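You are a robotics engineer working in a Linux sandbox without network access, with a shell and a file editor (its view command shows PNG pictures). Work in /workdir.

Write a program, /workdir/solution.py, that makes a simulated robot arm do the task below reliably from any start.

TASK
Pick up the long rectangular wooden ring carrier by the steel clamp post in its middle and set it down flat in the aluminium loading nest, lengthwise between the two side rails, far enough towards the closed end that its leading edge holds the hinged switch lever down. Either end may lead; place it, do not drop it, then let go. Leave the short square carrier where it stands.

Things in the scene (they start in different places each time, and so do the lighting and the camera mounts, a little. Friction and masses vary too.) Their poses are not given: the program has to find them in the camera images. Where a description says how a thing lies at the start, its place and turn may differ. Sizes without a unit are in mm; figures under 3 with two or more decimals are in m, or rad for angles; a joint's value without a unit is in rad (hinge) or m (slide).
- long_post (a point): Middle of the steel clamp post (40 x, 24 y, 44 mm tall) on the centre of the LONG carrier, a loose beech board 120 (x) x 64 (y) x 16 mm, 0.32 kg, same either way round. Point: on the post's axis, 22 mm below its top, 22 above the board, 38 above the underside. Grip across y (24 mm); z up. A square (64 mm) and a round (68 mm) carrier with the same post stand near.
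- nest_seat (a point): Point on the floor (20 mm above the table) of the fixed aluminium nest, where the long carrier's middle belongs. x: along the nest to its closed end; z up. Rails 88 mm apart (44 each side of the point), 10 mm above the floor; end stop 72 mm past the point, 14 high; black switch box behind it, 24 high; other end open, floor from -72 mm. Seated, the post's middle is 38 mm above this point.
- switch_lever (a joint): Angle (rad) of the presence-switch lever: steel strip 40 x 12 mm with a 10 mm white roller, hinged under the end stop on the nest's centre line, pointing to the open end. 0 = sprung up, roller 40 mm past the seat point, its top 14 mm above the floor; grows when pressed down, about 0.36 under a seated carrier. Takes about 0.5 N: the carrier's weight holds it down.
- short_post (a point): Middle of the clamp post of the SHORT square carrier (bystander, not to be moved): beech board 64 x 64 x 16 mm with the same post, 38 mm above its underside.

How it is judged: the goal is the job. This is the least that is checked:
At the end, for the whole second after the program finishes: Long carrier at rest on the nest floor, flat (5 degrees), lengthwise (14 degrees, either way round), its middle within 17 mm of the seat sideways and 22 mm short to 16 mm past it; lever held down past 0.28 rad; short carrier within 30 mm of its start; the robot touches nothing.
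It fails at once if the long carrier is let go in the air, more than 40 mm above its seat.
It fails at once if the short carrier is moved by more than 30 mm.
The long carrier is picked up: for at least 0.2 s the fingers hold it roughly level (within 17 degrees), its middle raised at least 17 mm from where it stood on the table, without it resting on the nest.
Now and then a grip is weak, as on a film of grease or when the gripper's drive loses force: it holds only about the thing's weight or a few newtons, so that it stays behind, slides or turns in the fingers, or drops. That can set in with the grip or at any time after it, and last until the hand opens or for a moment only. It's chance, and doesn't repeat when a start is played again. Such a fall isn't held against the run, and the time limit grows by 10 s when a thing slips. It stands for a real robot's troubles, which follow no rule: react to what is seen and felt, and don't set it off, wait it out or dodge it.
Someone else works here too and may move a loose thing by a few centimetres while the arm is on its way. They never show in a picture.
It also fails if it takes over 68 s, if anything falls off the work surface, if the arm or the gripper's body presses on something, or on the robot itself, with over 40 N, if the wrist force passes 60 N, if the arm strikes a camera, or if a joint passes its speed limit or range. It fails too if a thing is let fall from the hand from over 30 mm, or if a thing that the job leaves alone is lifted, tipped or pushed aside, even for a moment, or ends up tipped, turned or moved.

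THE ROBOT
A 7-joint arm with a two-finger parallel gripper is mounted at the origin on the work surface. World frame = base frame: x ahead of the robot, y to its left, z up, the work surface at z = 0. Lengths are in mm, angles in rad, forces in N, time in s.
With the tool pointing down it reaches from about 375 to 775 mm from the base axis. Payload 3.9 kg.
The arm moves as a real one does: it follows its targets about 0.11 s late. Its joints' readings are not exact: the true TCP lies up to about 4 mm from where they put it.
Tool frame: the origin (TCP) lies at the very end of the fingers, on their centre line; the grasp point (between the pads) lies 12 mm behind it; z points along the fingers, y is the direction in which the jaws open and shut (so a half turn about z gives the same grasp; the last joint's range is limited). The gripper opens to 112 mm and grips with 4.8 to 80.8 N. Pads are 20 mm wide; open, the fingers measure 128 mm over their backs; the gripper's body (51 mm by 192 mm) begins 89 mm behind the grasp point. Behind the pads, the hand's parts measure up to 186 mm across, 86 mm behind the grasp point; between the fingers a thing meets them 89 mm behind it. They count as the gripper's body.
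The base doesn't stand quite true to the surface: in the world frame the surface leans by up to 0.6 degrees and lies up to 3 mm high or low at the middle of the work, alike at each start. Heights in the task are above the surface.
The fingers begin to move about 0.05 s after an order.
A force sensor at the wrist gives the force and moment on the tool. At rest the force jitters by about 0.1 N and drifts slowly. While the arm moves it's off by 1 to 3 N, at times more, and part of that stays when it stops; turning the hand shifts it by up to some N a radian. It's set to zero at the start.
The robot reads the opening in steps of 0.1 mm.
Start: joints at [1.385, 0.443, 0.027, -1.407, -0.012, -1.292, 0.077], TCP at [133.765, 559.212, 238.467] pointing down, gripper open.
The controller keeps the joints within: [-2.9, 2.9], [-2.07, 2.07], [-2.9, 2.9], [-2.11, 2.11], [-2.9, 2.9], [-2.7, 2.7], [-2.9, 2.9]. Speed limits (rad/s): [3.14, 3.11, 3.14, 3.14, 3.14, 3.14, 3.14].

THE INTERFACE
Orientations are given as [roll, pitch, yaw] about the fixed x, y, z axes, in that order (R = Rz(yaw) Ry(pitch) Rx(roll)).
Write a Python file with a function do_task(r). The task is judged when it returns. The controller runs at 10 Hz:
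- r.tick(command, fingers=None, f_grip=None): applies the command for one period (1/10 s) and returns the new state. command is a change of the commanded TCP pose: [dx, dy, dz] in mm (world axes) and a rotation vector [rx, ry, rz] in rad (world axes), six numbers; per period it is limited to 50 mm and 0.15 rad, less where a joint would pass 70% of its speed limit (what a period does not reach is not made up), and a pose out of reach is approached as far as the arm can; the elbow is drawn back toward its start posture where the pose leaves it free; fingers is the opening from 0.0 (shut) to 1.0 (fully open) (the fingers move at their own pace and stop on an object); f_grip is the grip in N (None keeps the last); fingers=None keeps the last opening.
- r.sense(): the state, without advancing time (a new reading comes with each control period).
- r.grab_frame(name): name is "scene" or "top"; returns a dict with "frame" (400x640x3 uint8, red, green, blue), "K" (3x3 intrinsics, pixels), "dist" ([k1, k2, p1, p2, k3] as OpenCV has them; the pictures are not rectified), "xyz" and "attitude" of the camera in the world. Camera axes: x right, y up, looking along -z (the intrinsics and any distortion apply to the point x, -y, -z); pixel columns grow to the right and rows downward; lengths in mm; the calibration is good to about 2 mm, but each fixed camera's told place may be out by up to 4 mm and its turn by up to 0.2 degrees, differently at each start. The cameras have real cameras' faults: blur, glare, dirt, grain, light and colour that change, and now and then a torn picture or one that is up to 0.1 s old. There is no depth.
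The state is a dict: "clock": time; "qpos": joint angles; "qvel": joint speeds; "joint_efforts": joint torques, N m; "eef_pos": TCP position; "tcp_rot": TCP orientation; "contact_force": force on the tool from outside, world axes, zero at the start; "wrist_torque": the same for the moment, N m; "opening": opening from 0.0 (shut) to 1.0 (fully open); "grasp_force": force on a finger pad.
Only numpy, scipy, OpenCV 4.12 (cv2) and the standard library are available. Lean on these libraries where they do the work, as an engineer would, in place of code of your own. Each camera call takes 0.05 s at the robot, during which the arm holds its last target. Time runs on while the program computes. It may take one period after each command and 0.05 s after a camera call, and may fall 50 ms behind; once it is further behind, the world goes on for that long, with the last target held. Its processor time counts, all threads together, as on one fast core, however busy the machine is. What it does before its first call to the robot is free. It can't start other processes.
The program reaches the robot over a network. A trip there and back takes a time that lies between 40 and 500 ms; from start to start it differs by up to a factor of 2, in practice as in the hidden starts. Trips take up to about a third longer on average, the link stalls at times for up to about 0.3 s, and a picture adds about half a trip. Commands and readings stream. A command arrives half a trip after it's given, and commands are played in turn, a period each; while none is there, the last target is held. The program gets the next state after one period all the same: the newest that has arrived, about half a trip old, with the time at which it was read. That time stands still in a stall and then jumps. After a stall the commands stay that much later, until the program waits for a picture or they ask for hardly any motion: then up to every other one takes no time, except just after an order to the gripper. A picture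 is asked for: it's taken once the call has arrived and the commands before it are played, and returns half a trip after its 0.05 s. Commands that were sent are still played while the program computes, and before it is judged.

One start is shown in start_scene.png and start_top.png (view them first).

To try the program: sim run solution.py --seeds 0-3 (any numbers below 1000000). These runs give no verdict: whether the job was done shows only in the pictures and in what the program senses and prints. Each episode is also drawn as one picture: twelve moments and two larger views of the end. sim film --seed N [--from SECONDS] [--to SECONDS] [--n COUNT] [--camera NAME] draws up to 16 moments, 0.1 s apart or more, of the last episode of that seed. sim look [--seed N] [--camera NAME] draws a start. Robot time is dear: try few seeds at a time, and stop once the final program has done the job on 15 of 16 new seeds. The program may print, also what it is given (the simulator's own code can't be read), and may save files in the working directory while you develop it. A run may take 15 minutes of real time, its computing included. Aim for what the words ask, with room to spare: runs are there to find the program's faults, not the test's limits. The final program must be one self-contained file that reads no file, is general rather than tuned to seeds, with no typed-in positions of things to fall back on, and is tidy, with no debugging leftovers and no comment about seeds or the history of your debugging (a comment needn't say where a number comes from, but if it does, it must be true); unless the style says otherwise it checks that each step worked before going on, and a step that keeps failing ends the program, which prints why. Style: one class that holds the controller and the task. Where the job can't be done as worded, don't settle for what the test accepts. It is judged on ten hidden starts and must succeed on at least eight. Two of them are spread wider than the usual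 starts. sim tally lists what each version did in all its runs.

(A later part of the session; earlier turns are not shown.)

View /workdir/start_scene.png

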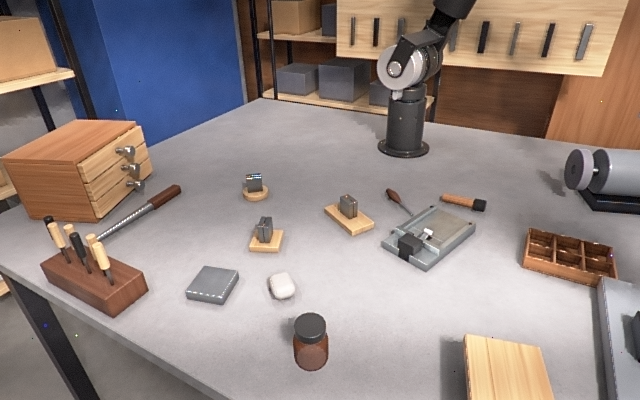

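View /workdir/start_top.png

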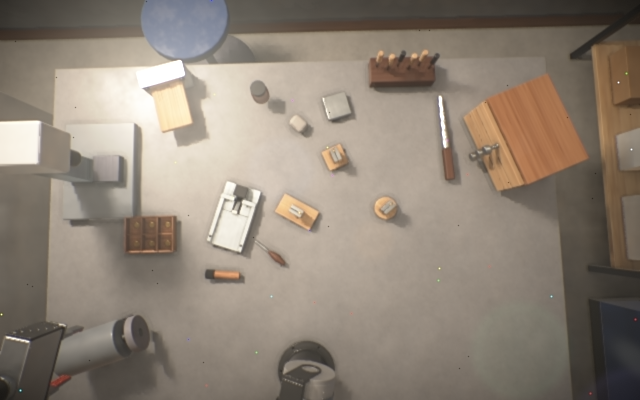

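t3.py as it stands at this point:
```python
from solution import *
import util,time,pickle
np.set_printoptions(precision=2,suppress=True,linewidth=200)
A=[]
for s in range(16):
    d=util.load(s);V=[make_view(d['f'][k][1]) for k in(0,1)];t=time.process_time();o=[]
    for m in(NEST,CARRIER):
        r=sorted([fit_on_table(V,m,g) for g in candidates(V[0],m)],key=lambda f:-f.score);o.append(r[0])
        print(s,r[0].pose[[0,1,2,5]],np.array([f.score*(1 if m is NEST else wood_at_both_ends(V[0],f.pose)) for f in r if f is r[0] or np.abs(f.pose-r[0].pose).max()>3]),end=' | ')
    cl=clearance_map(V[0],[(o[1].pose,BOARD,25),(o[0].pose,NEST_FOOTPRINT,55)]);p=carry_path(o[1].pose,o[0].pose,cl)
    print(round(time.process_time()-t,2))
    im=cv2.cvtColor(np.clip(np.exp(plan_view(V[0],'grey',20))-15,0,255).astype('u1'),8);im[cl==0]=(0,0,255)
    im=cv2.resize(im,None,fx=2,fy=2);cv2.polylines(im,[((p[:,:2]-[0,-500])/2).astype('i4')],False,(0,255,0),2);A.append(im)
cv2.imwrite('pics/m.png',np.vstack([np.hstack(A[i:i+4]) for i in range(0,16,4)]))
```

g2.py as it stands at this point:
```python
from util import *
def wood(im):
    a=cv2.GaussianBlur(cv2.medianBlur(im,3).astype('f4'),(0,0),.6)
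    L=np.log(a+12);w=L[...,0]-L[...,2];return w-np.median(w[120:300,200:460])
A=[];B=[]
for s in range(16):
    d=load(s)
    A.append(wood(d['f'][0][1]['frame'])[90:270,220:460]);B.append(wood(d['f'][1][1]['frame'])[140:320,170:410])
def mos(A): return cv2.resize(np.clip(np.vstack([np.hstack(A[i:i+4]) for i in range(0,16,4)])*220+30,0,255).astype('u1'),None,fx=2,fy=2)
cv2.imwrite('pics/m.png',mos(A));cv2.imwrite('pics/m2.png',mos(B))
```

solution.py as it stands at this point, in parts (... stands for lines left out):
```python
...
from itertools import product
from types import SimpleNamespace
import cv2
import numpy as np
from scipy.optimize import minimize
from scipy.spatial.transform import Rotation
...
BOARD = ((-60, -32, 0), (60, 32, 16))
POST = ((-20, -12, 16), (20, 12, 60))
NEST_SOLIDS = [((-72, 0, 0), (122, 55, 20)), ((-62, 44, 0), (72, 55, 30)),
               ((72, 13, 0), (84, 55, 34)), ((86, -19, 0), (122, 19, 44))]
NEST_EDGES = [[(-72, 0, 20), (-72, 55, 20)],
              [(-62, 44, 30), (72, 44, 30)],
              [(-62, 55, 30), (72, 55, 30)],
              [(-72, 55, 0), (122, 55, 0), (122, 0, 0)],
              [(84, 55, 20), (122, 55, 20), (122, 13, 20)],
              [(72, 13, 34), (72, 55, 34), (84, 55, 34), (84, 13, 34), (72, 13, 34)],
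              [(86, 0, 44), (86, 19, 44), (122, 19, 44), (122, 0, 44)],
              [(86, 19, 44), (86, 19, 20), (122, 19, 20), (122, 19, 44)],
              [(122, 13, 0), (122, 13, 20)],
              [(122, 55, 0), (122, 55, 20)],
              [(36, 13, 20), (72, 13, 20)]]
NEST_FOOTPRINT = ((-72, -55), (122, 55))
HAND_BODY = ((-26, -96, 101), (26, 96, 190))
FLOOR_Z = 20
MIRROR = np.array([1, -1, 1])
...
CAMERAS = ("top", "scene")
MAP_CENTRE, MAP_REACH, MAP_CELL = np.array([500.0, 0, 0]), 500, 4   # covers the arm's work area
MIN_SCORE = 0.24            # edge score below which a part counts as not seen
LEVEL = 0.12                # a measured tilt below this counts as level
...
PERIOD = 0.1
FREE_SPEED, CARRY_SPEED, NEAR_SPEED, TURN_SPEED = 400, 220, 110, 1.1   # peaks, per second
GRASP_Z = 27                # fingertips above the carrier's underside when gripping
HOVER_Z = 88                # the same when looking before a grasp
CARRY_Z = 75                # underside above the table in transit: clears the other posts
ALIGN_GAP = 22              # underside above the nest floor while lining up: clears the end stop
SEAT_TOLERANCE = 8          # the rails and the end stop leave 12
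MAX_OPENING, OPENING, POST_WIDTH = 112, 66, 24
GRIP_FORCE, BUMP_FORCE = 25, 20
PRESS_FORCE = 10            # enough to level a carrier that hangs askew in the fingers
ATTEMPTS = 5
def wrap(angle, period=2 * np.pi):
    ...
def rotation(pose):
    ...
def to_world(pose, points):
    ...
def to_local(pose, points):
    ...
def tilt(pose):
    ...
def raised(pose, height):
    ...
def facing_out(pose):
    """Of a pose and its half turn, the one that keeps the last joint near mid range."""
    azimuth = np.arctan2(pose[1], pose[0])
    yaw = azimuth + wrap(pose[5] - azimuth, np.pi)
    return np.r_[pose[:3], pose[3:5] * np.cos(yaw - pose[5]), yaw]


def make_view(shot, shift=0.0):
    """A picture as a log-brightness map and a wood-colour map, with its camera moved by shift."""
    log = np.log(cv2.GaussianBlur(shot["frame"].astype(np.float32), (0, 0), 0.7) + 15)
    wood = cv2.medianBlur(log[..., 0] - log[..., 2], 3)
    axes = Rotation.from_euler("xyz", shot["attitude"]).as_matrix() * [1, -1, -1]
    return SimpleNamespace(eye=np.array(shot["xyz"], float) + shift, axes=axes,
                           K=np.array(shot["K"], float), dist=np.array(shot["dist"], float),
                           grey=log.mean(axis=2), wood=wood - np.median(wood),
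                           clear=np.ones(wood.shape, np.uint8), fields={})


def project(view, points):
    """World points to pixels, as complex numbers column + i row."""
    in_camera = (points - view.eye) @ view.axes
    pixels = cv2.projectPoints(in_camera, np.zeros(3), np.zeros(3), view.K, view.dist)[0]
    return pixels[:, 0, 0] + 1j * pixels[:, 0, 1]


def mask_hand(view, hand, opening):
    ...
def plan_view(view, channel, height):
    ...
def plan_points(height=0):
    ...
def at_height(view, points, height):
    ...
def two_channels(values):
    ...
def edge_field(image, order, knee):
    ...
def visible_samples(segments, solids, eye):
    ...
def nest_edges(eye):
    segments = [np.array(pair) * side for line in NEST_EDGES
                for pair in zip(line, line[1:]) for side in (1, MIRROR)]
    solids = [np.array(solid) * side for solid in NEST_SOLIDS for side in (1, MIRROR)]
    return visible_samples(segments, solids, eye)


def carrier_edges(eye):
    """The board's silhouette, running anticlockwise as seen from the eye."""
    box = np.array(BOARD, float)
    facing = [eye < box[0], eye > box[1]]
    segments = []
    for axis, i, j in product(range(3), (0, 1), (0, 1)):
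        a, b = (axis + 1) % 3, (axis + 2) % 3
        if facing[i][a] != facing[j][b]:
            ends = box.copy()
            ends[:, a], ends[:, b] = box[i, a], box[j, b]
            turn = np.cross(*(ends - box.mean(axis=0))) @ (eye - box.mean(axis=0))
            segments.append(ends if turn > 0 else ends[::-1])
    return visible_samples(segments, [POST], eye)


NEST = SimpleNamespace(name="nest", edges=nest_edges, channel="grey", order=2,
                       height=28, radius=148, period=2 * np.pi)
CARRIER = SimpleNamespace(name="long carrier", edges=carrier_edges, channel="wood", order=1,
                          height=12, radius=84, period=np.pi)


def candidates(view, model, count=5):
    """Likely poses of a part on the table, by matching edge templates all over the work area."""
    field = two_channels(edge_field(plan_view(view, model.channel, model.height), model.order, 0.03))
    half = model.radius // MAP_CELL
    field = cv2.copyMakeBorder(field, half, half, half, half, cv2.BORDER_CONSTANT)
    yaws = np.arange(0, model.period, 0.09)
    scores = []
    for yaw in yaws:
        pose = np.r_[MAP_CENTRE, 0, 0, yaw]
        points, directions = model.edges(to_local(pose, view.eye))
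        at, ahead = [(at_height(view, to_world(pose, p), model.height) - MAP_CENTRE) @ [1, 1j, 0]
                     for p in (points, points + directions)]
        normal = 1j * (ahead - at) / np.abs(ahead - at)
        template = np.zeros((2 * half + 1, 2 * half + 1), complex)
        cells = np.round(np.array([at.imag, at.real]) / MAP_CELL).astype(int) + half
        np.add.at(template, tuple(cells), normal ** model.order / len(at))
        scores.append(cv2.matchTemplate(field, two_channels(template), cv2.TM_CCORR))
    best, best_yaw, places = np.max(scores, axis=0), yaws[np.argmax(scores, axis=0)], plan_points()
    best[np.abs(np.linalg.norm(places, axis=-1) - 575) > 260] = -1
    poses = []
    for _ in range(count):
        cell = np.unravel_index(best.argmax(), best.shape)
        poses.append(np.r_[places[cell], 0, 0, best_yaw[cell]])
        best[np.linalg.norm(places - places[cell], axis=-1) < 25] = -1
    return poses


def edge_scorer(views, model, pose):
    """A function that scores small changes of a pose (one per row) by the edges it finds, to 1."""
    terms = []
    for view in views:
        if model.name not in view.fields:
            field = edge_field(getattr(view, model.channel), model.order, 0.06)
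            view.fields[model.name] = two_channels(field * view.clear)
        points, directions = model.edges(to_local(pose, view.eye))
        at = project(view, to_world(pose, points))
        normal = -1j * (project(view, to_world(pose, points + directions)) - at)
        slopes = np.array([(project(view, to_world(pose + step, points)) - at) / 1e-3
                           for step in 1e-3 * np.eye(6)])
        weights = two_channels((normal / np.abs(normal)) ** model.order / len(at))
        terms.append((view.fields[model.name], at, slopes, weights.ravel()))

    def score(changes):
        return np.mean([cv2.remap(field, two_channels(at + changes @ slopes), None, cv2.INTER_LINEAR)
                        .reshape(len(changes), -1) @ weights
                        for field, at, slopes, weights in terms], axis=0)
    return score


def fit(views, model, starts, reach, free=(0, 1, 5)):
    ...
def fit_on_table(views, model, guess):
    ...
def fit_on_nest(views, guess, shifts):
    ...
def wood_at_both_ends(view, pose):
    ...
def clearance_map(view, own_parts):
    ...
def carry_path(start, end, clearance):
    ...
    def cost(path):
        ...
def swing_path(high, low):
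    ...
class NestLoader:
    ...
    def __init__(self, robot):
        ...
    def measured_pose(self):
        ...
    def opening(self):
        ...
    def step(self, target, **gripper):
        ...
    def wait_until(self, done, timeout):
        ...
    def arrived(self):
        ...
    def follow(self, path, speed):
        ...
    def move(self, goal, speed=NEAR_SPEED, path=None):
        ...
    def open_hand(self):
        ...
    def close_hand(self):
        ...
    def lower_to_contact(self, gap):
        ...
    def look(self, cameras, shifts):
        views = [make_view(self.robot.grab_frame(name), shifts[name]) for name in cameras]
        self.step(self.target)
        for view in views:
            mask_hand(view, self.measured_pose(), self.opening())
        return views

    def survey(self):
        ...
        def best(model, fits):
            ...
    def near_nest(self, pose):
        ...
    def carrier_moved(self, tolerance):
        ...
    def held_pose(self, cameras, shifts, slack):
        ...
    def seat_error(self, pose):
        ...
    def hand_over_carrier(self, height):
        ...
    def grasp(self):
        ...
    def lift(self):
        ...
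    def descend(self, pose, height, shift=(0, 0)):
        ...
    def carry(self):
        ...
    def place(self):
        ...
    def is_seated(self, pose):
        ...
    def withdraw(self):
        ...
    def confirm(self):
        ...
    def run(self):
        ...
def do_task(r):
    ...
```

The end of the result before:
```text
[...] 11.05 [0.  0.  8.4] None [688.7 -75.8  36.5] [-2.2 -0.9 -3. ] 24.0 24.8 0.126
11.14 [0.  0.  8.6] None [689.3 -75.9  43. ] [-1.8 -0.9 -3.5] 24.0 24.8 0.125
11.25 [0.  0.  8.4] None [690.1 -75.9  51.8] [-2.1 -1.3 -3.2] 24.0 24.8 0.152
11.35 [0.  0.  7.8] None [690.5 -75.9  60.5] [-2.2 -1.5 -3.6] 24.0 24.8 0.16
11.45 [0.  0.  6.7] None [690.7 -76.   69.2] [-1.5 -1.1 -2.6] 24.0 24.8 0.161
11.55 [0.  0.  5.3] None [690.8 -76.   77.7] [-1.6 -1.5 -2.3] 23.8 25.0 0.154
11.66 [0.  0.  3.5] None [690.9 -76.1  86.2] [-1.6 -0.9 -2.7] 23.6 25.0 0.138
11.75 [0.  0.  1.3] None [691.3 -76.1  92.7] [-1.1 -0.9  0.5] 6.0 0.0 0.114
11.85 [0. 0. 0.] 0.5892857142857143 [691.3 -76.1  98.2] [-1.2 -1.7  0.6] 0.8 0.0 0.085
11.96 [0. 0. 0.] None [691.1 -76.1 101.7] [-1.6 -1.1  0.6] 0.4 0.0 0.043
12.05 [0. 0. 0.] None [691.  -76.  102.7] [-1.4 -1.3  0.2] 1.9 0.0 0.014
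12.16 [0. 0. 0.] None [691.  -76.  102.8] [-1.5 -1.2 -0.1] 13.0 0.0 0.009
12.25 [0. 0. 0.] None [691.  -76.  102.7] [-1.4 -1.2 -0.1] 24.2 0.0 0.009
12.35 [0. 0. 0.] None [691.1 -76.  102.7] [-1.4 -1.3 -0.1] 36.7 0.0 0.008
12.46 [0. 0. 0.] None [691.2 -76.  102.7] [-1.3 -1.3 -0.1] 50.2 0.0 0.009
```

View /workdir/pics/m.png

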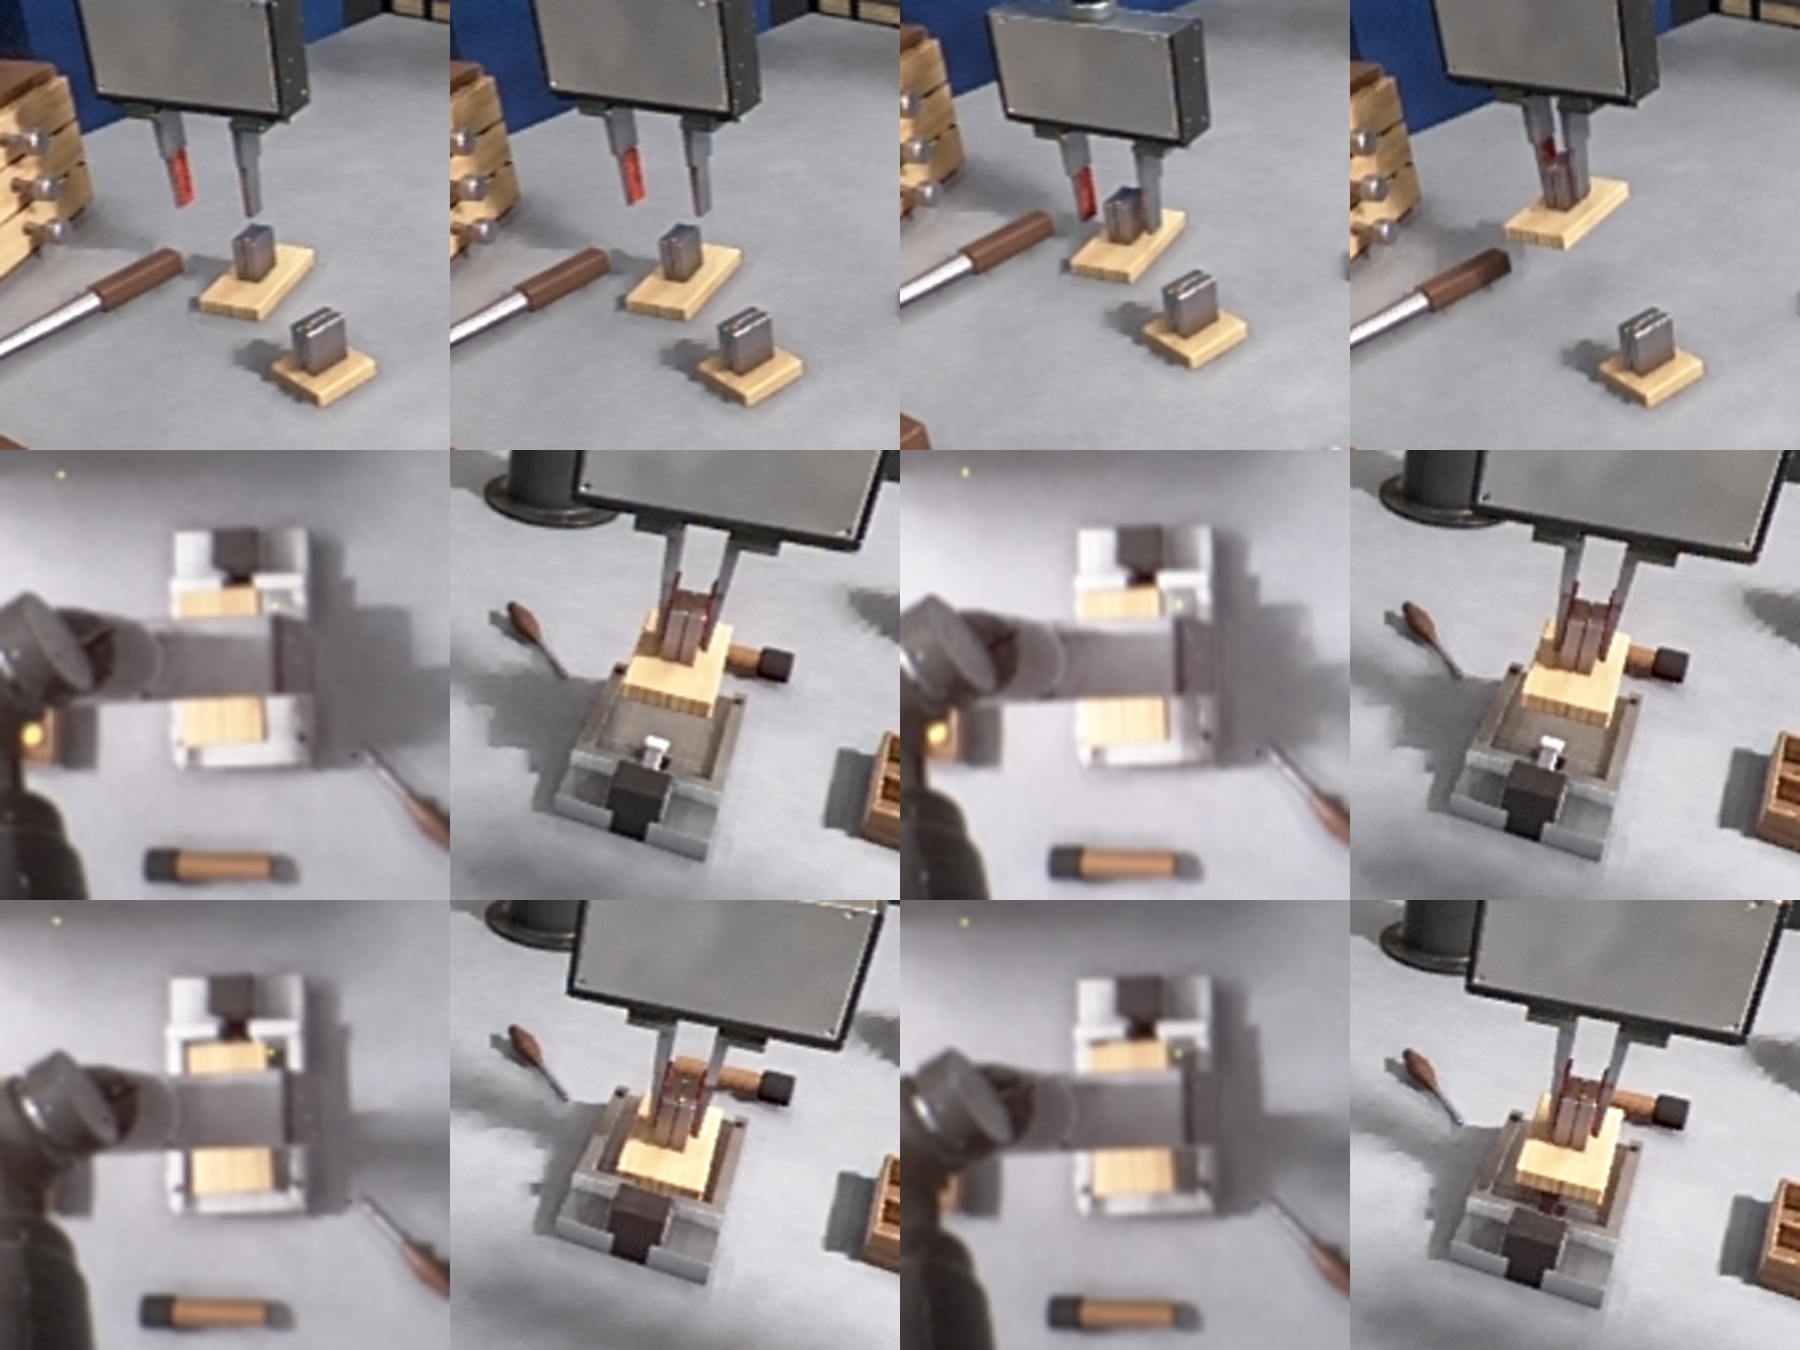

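```bash
cd /workdir; cat > t5.py <<'E'
from solution import *
import pickle,time,sys
np.set_printoptions(precision=2,suppress=True,linewidth=200)
class R:
    k=0
    def grab_frame(s,n): j=s.k+(n=='scene' and s.fr[s.k][0]=='top');s.st=s.fr[j][2]; return s.fr[j][1]
    def tick(s,*a,**k): return s.st
    def sense(s): return s.st
def setup(seed):
    log,fr=pickle.load(open(f'data/r{seed}.pkl','rb'));r=R();r.fr=fr;r.st=fr[0][2];L=NestLoader(r);L.survey();return r,L,fr
def crop(f,v,pose,h=200):
    im=cv2.resize(f['frame'],None,fx=5,fy=5,interpolation=cv2.INTER_CUBIC)
    p,_=CARRIER.edges(to_local(pose,v.eye))
    w=cv2.cvtColor(cv2.resize(np.clip(v.wood*250+40,0,255).astype('u1'),None,fx=5,fy=5),8);w[...,2][cv2.resize(v.clear,None,fx=5,fy=5)==0]=150
    c=project(v,to_world(pose,[[0,0,20]]))[0]*5;o=[]
    for i in(im,w):
        for z in project(v,to_world(pose,p)): cv2.circle(i,(int((z.real+.5)*5),int((z.imag+.5)*5)),1,(255,0,0),-1)
        o.append(cv2.getRectSubPix(i,(330,330),(c.real,c.imag)))
    return np.vstack(o)
if __name__=='__main__':
  rows=[]
  for seed in sys.argv[1:]:
    r,L,fr=setup(seed);A=[]
    for r.k in [k for k in range(2,len(fr)) if fr[k][0]=='top'][:3]:
        p=L.held_pose(CAMERAS,L.nest.shifts,12);V=L.look(CAMERAS,L.nest.shifts);print(p,p[:3]-L.measured_pose()[:3])
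        A+=[crop(fr[r.k+j][1],V[j],p) for j in(0,1)]
    rows.append(np.hstack(A))
  cv2.imwrite('pics/m.png',np.vstack(rows)[...,::-1])
E
python3 t5.py 3 0 2
```

View /workdir/pics/m.png

View /workdir/pics/part_0_1.png

```text
[453.08 239.22  66.67   0.    -0.3    0.06] [ 10.32  -2.73 -36.12]
[450.06 242.77  60.34   0.    -0.24   0.06] [  9.3   -2.39 -33.8 ]
[451.77 241.22  11.62   0.    -0.31   0.06] [ 11.18  -3.94 -32.16]
[548.47 283.63  82.52   0.    -0.02  -0.34] [  4.46   1.98 -20.08]
[545.04 280.6   43.07   0.    -0.03  -0.34] [  5.4    1.84 -21.89]
[545.17 281.58  25.2    0.    -0.06  -0.34] [  4.95   2.47 -20.54]
[496.08 200.84  73.71   0.    -0.08  -0.29] [  6.48   2.97 -28.94]
[491.1  198.31  51.45   0.     0.07  -0.29] [  5.39   5.28 -24.07]
[493.59 199.9   22.31   0.    -0.05  -0.29] [  7.35   6.65 -23.93]
```

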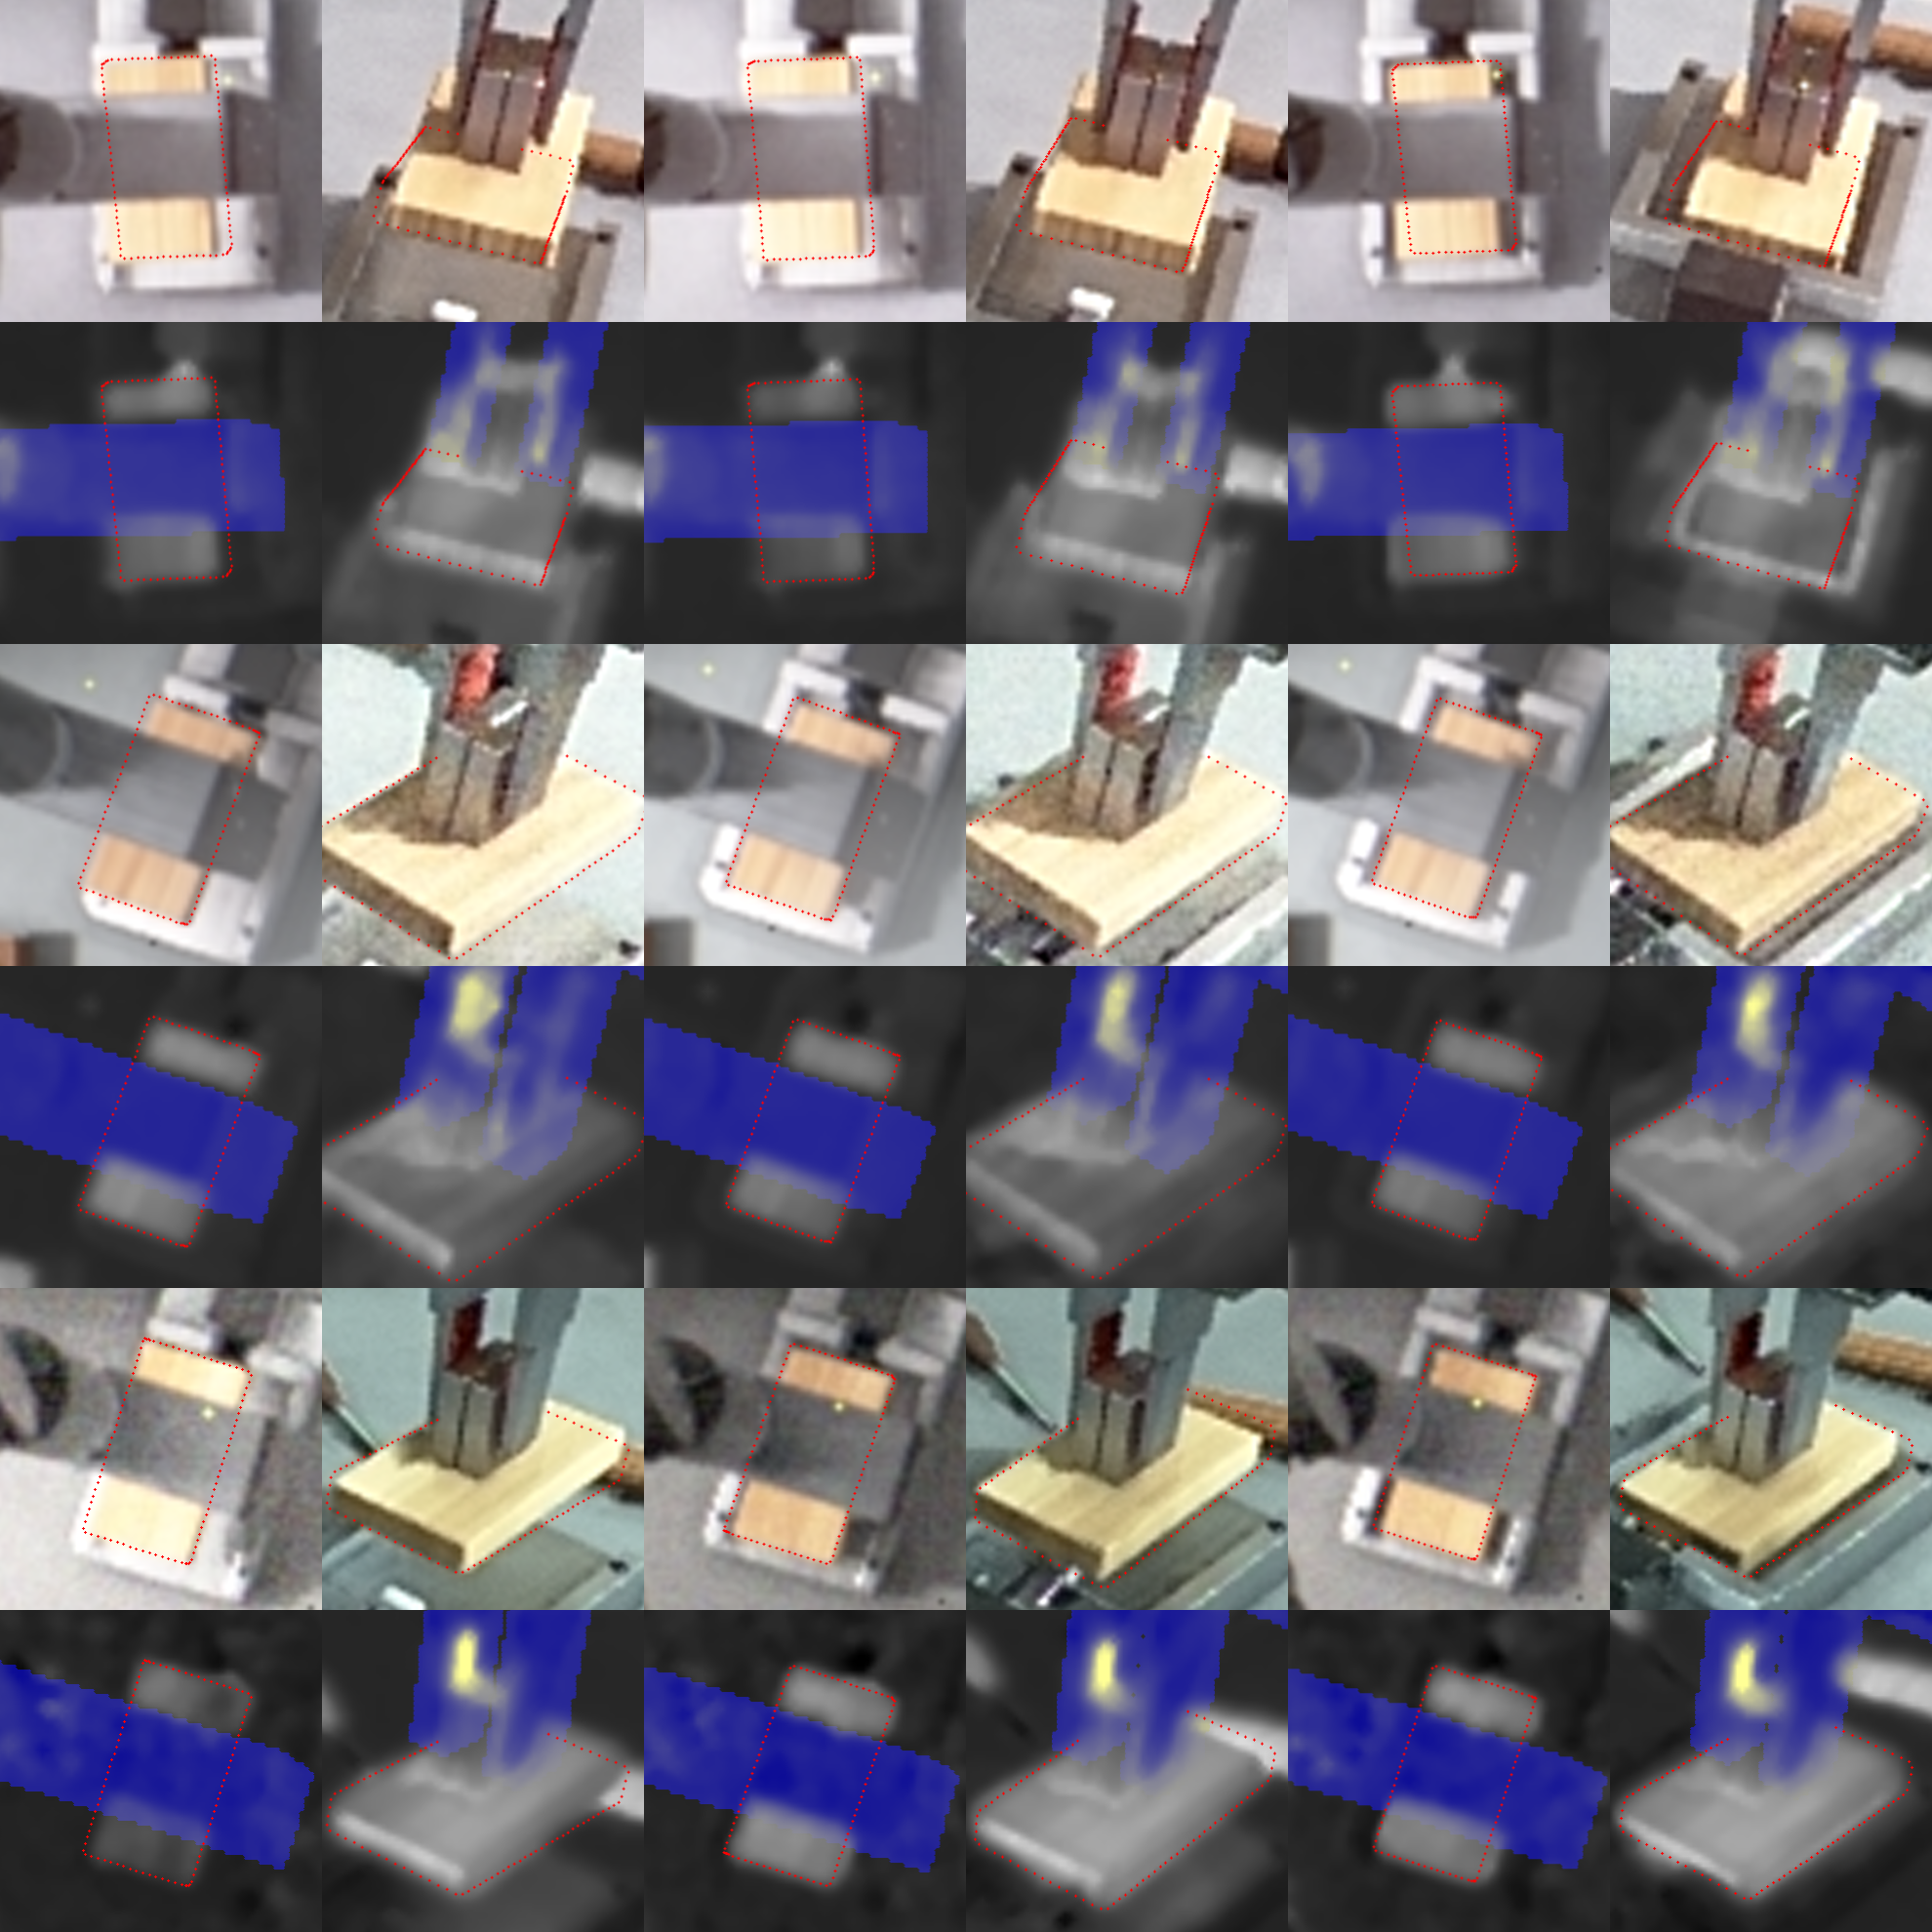

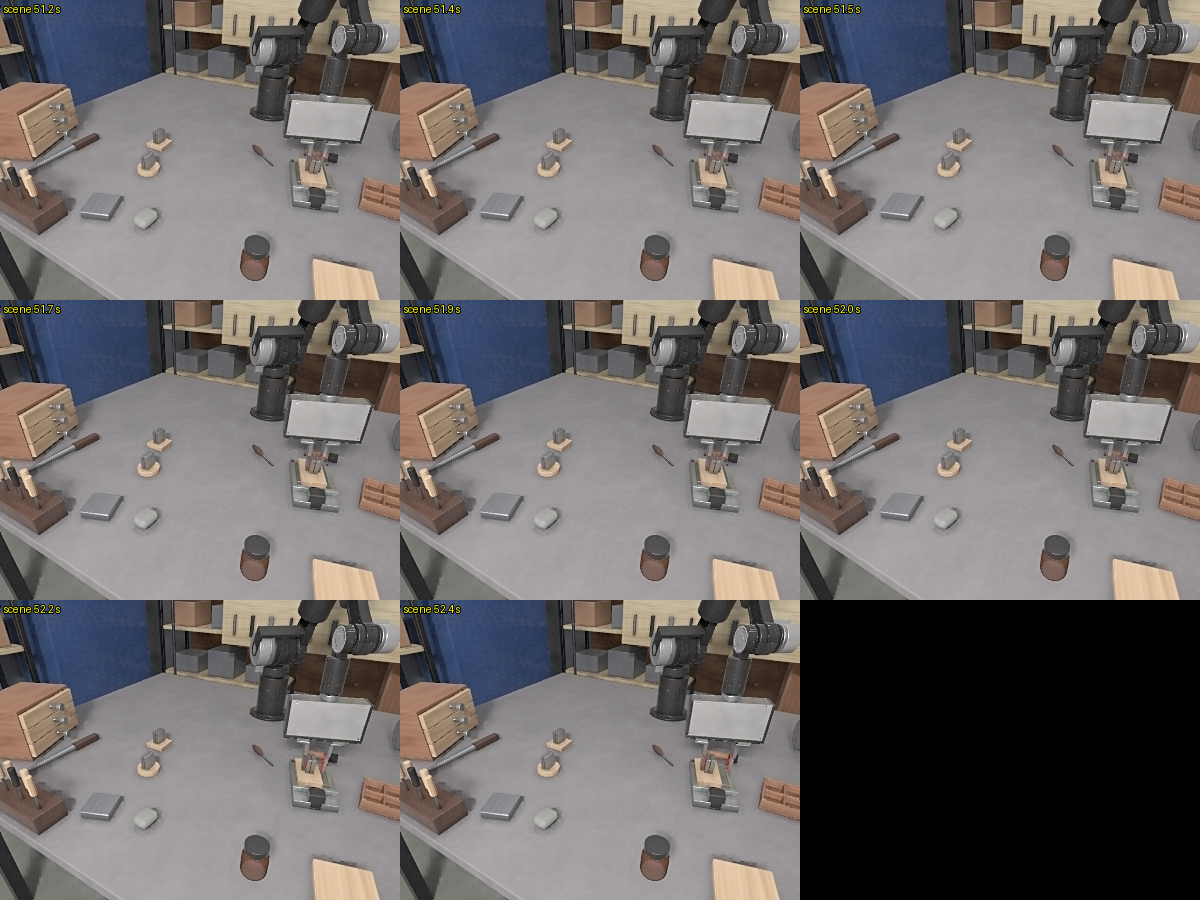

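```bash
cd /workdir; python3 - <<'E'
s=open('solution.py').read()
def rep(a,b):
    global s
    assert s.count(a)==1,a
    s=s.replace(a,b)
def block(a,b,new):
    global s
    i=s.index(a);j=s.index(b,i);s=s[:i]+new+s[j:]
block('def make_view','def project','''def make_view(shot, shift=0.0):
    """A picture as a log-brightness map and a wood-colour map, with its camera moved by shift."""
    rgb = cv2.GaussianBlur(shot["frame"].astype(np.float32), (0, 0), 0.7)
    table = np.median(rgb[130:330:3, 180:460:3], axis=(0, 1))
    wood = cv2.medianBlur((rgb / table) @ np.float32([0.5, 1, -1.5]), 3)
    axes = Rotation.from_euler("xyz", shot["attitude"]).as_matrix() * [1, -1, -1]
    return SimpleNamespace(eye=np.array(shot["xyz"], float) + shift, axes=axes,
                           K=np.array(shot["K"], float), dist=np.array(shot["dist"], float),
                           grey=np.log(rgb + 15).mean(axis=2), wood=wood,
                           clear=np.ones(wood.shape, np.uint8), fields={})


''')
block('NEST = Simple','def candidates','''def board_top_edges(eye):
    corners = [(60, 32, 16), (-60, 32, 16), (-60, -32, 16), (60, -32, 16)]
    return visible_samples(list(zip(corners, np.roll(corners, 1, axis=0))), [POST], eye)


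# A cue is (edges of the part, picture channel, order of the edge field, weight).
NEST = SimpleNamespace(name="nest", cues=[(nest_edges, "grey", 2, 1.0)],
                       height=28, radius=148, period=2 * np.pi)
CARRIER = SimpleNamespace(name="long carrier", cues=[(board_silhouette, "wood", 1, 0.65),
                                                     (board_top_edges, "grey", 2, 0.35)],
                          height=12, radius=84, period=np.pi)


''')
rep('def carrier_edges','def board_silhouette')
rep('''    field = two_channels(edge_field(plan_view(view, model.channel, model.height), model.order, 0.03))''','''    edges, channel, order, _ = model.cues[0]
    field = two_channels(edge_field(plan_view(view, channel, model.height), order, 0.03))''')
rep('''        points, directions = model.edges(to_local(pose, view.eye))
        at, ahead''','''        points, directions = edges(to_local(pose, view.eye))
        at, ahead''')
rep('normal ** model.order / len(at))','normal ** order / len(at))')
block('    for view in views:\n        if model.name','        at = project','''    for view, (edges, channel, order, weight) in product(views, model.cues):
        if channel not in view.fields:
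            field = edge_field(getattr(view, channel), order, 0.06)
            view.fields[channel] = two_channels(field * view.clear)
        points, directions = edges(to_local(pose, view.eye))
''')
rep('** model.order / len(at))\n        terms.append((view.fields[model.name]','** order * weight / len(at) / len(views))\n        terms.append((view.fields[channel]')
block('        return np.mean([cv2.remap','    return score','''        return sum(cv2.remap(field, two_channels(at + changes @ slopes), None, cv2.INTER_LINEAR)
                   .reshape(len(changes), -1) @ weights for field, at, slopes, weights in terms)
''')
open('solution.py','w').write(s)
E
sed -i 's/CARRIER.edges/board_silhouette/' t5.py; python3 t5.py 3 0 2; cp pics/m.png pics/m2.png; python3 t3.py
```

View /workdir/pics/m2.png

```text
[449.32 242.61  81.03   0.     0.01   0.06] [  6.56   0.66 -21.76]
[448.3  245.64  70.88   0.    -0.02   0.06] [  7.54   0.48 -23.26]
[449.19 246.09  14.98   0.    -0.12   0.06] [  8.6    0.93 -28.8 ]
[547.66 282.27  80.57   0.    -0.01  -0.34] [  3.65   0.61 -22.04]
[542.42 279.41  44.86   0.     0.01  -0.34] [  2.78   0.65 -20.09]
[542.9  279.98  24.08   0.    -0.02  -0.34] [  2.68   0.88 -21.66]
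[495.35 200.73  75.52   0.    -0.01  -0.29] [  5.74   2.86 -27.13]
[490.17 195.32  48.48   0.     0.01  -0.29] [  4.46   2.29 -27.04]
[491.93 197.09  19.17   0.    -0.02  -0.29] [  5.69   3.84 -27.07]
0 [420.34 265.41  -2.94   0.32] [0.42 0.28 0.24 0.17 0.13] | 0 [527.21 -32.06  -1.34   2.55] [0.62 0.   0.28 0.   0.  ] | 2.77
1 [543.91 281.18   1.74   5.94] [0.42 0.26 0.25 0.21 0.18] | 1 [ 695.82 -130.16    2.59    2.34] [0.54 0.31 0.28 0.13] | 2.82
2 [489.76 197.01  -0.07   5.99] [0.42 0.27 0.22 0.22 0.19] | 2 [675.65 -63.93   0.12   0.33] [0.59 0.01 0.32 0.   0.18] | 2.95
3 [442.79 241.77  -1.41   0.06] [0.47 0.31 0.23 0.19 0.18] | 3 [ 569.74 -347.18    0.58    0.26] [0.56 0.01 0.3  0.   0.  ] | 2.89
4 [570.34 252.47  -0.42   5.98] [0.42 0.25 0.21 0.19] | 4 [ 491.93 -121.85    0.34    2.08] [0.58 0.32 0.   0.   0.  ] | 2.93
5 [478.57 288.34  -0.67   6.13] [0.47 0.29 0.28 0.1 ] | 5 [ 618.37 -150.28   -0.19    0.52] [0.56 0.   0.03 0.   0.19] | 2.93
6 [479.13 288.31  -2.42   6.2 ] [0.43 0.3  0.25 0.22] | 6 [ 637.32 -170.68   -0.37    2.7 ] [0.54 0.   0.28 0.   0.  ] | 2.93
7 [444.03 259.42  -1.53   6.09] [0.46 0.32 0.31 0.22 0.19] | 7 [ 501.41 -355.32    2.37    2.77] [0.58 0.   0.28 0.   0.  ] | 2.84
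8 [506.7  311.63  -2.62   0.2 ] [0.46 0.36 0.29 0.16 0.15] | 8 [ 579.38 -258.83   -0.14    1.93] [0.51 0.3  0.   0.15 0.  ] | 2.79
9 [483.27 302.45   0.01   0.19] [0.41 0.27 0.23 0.16 0.1 ] | 9 [ 554.19 -108.34    0.82    0.94] [0.47 0.03 0.24 0.21 0.  ] | 2.76
10 [517.98 154.15  -1.99   6.03] [0.45 0.27 0.24 0.21 0.19] | 10 [ 578.38 -220.09   -0.45    1.25] [0.57 0.   0.3  0.   0.  ] | 2.68
11 [405.54 250.43  -0.85   5.95] [0.38 0.31 0.24 0.18] | 11 [ 374.96 -197.27   -0.1     2.17] [0.5  0.34 0.28 0.   0.03] | 2.56
12 [615.22 169.06  -1.44   6.06] [0.47 0.29 0.28 0.26 0.12] | 12 [503.05  -3.85  -1.17   0.8 ] [0.48 0.33 0.   0.22] | 2.58
13 [526.73 145.7    0.56   6.11] [0.47 0.31 0.3  0.25 0.23] | 13 [ 461.21 -142.77    1.46    0.49] [0.55 0.   0.   0.   0.  ] | 2.59
14 [486.64 119.99  -1.62   0.26] [0.48 0.3  0.27 0.17 0.17] | 14 [599.94 -91.7   -0.47   1.46] [0.52 0.   0.   0.   0.  ] | 2.55
15 [493.42 171.54  -0.94   5.97] [0.47 0.31 0.25 0.23] | 15 [ 576.95 -167.61   -0.2     0.76] [0.58 0.   0.   0.26] | 2.62
```

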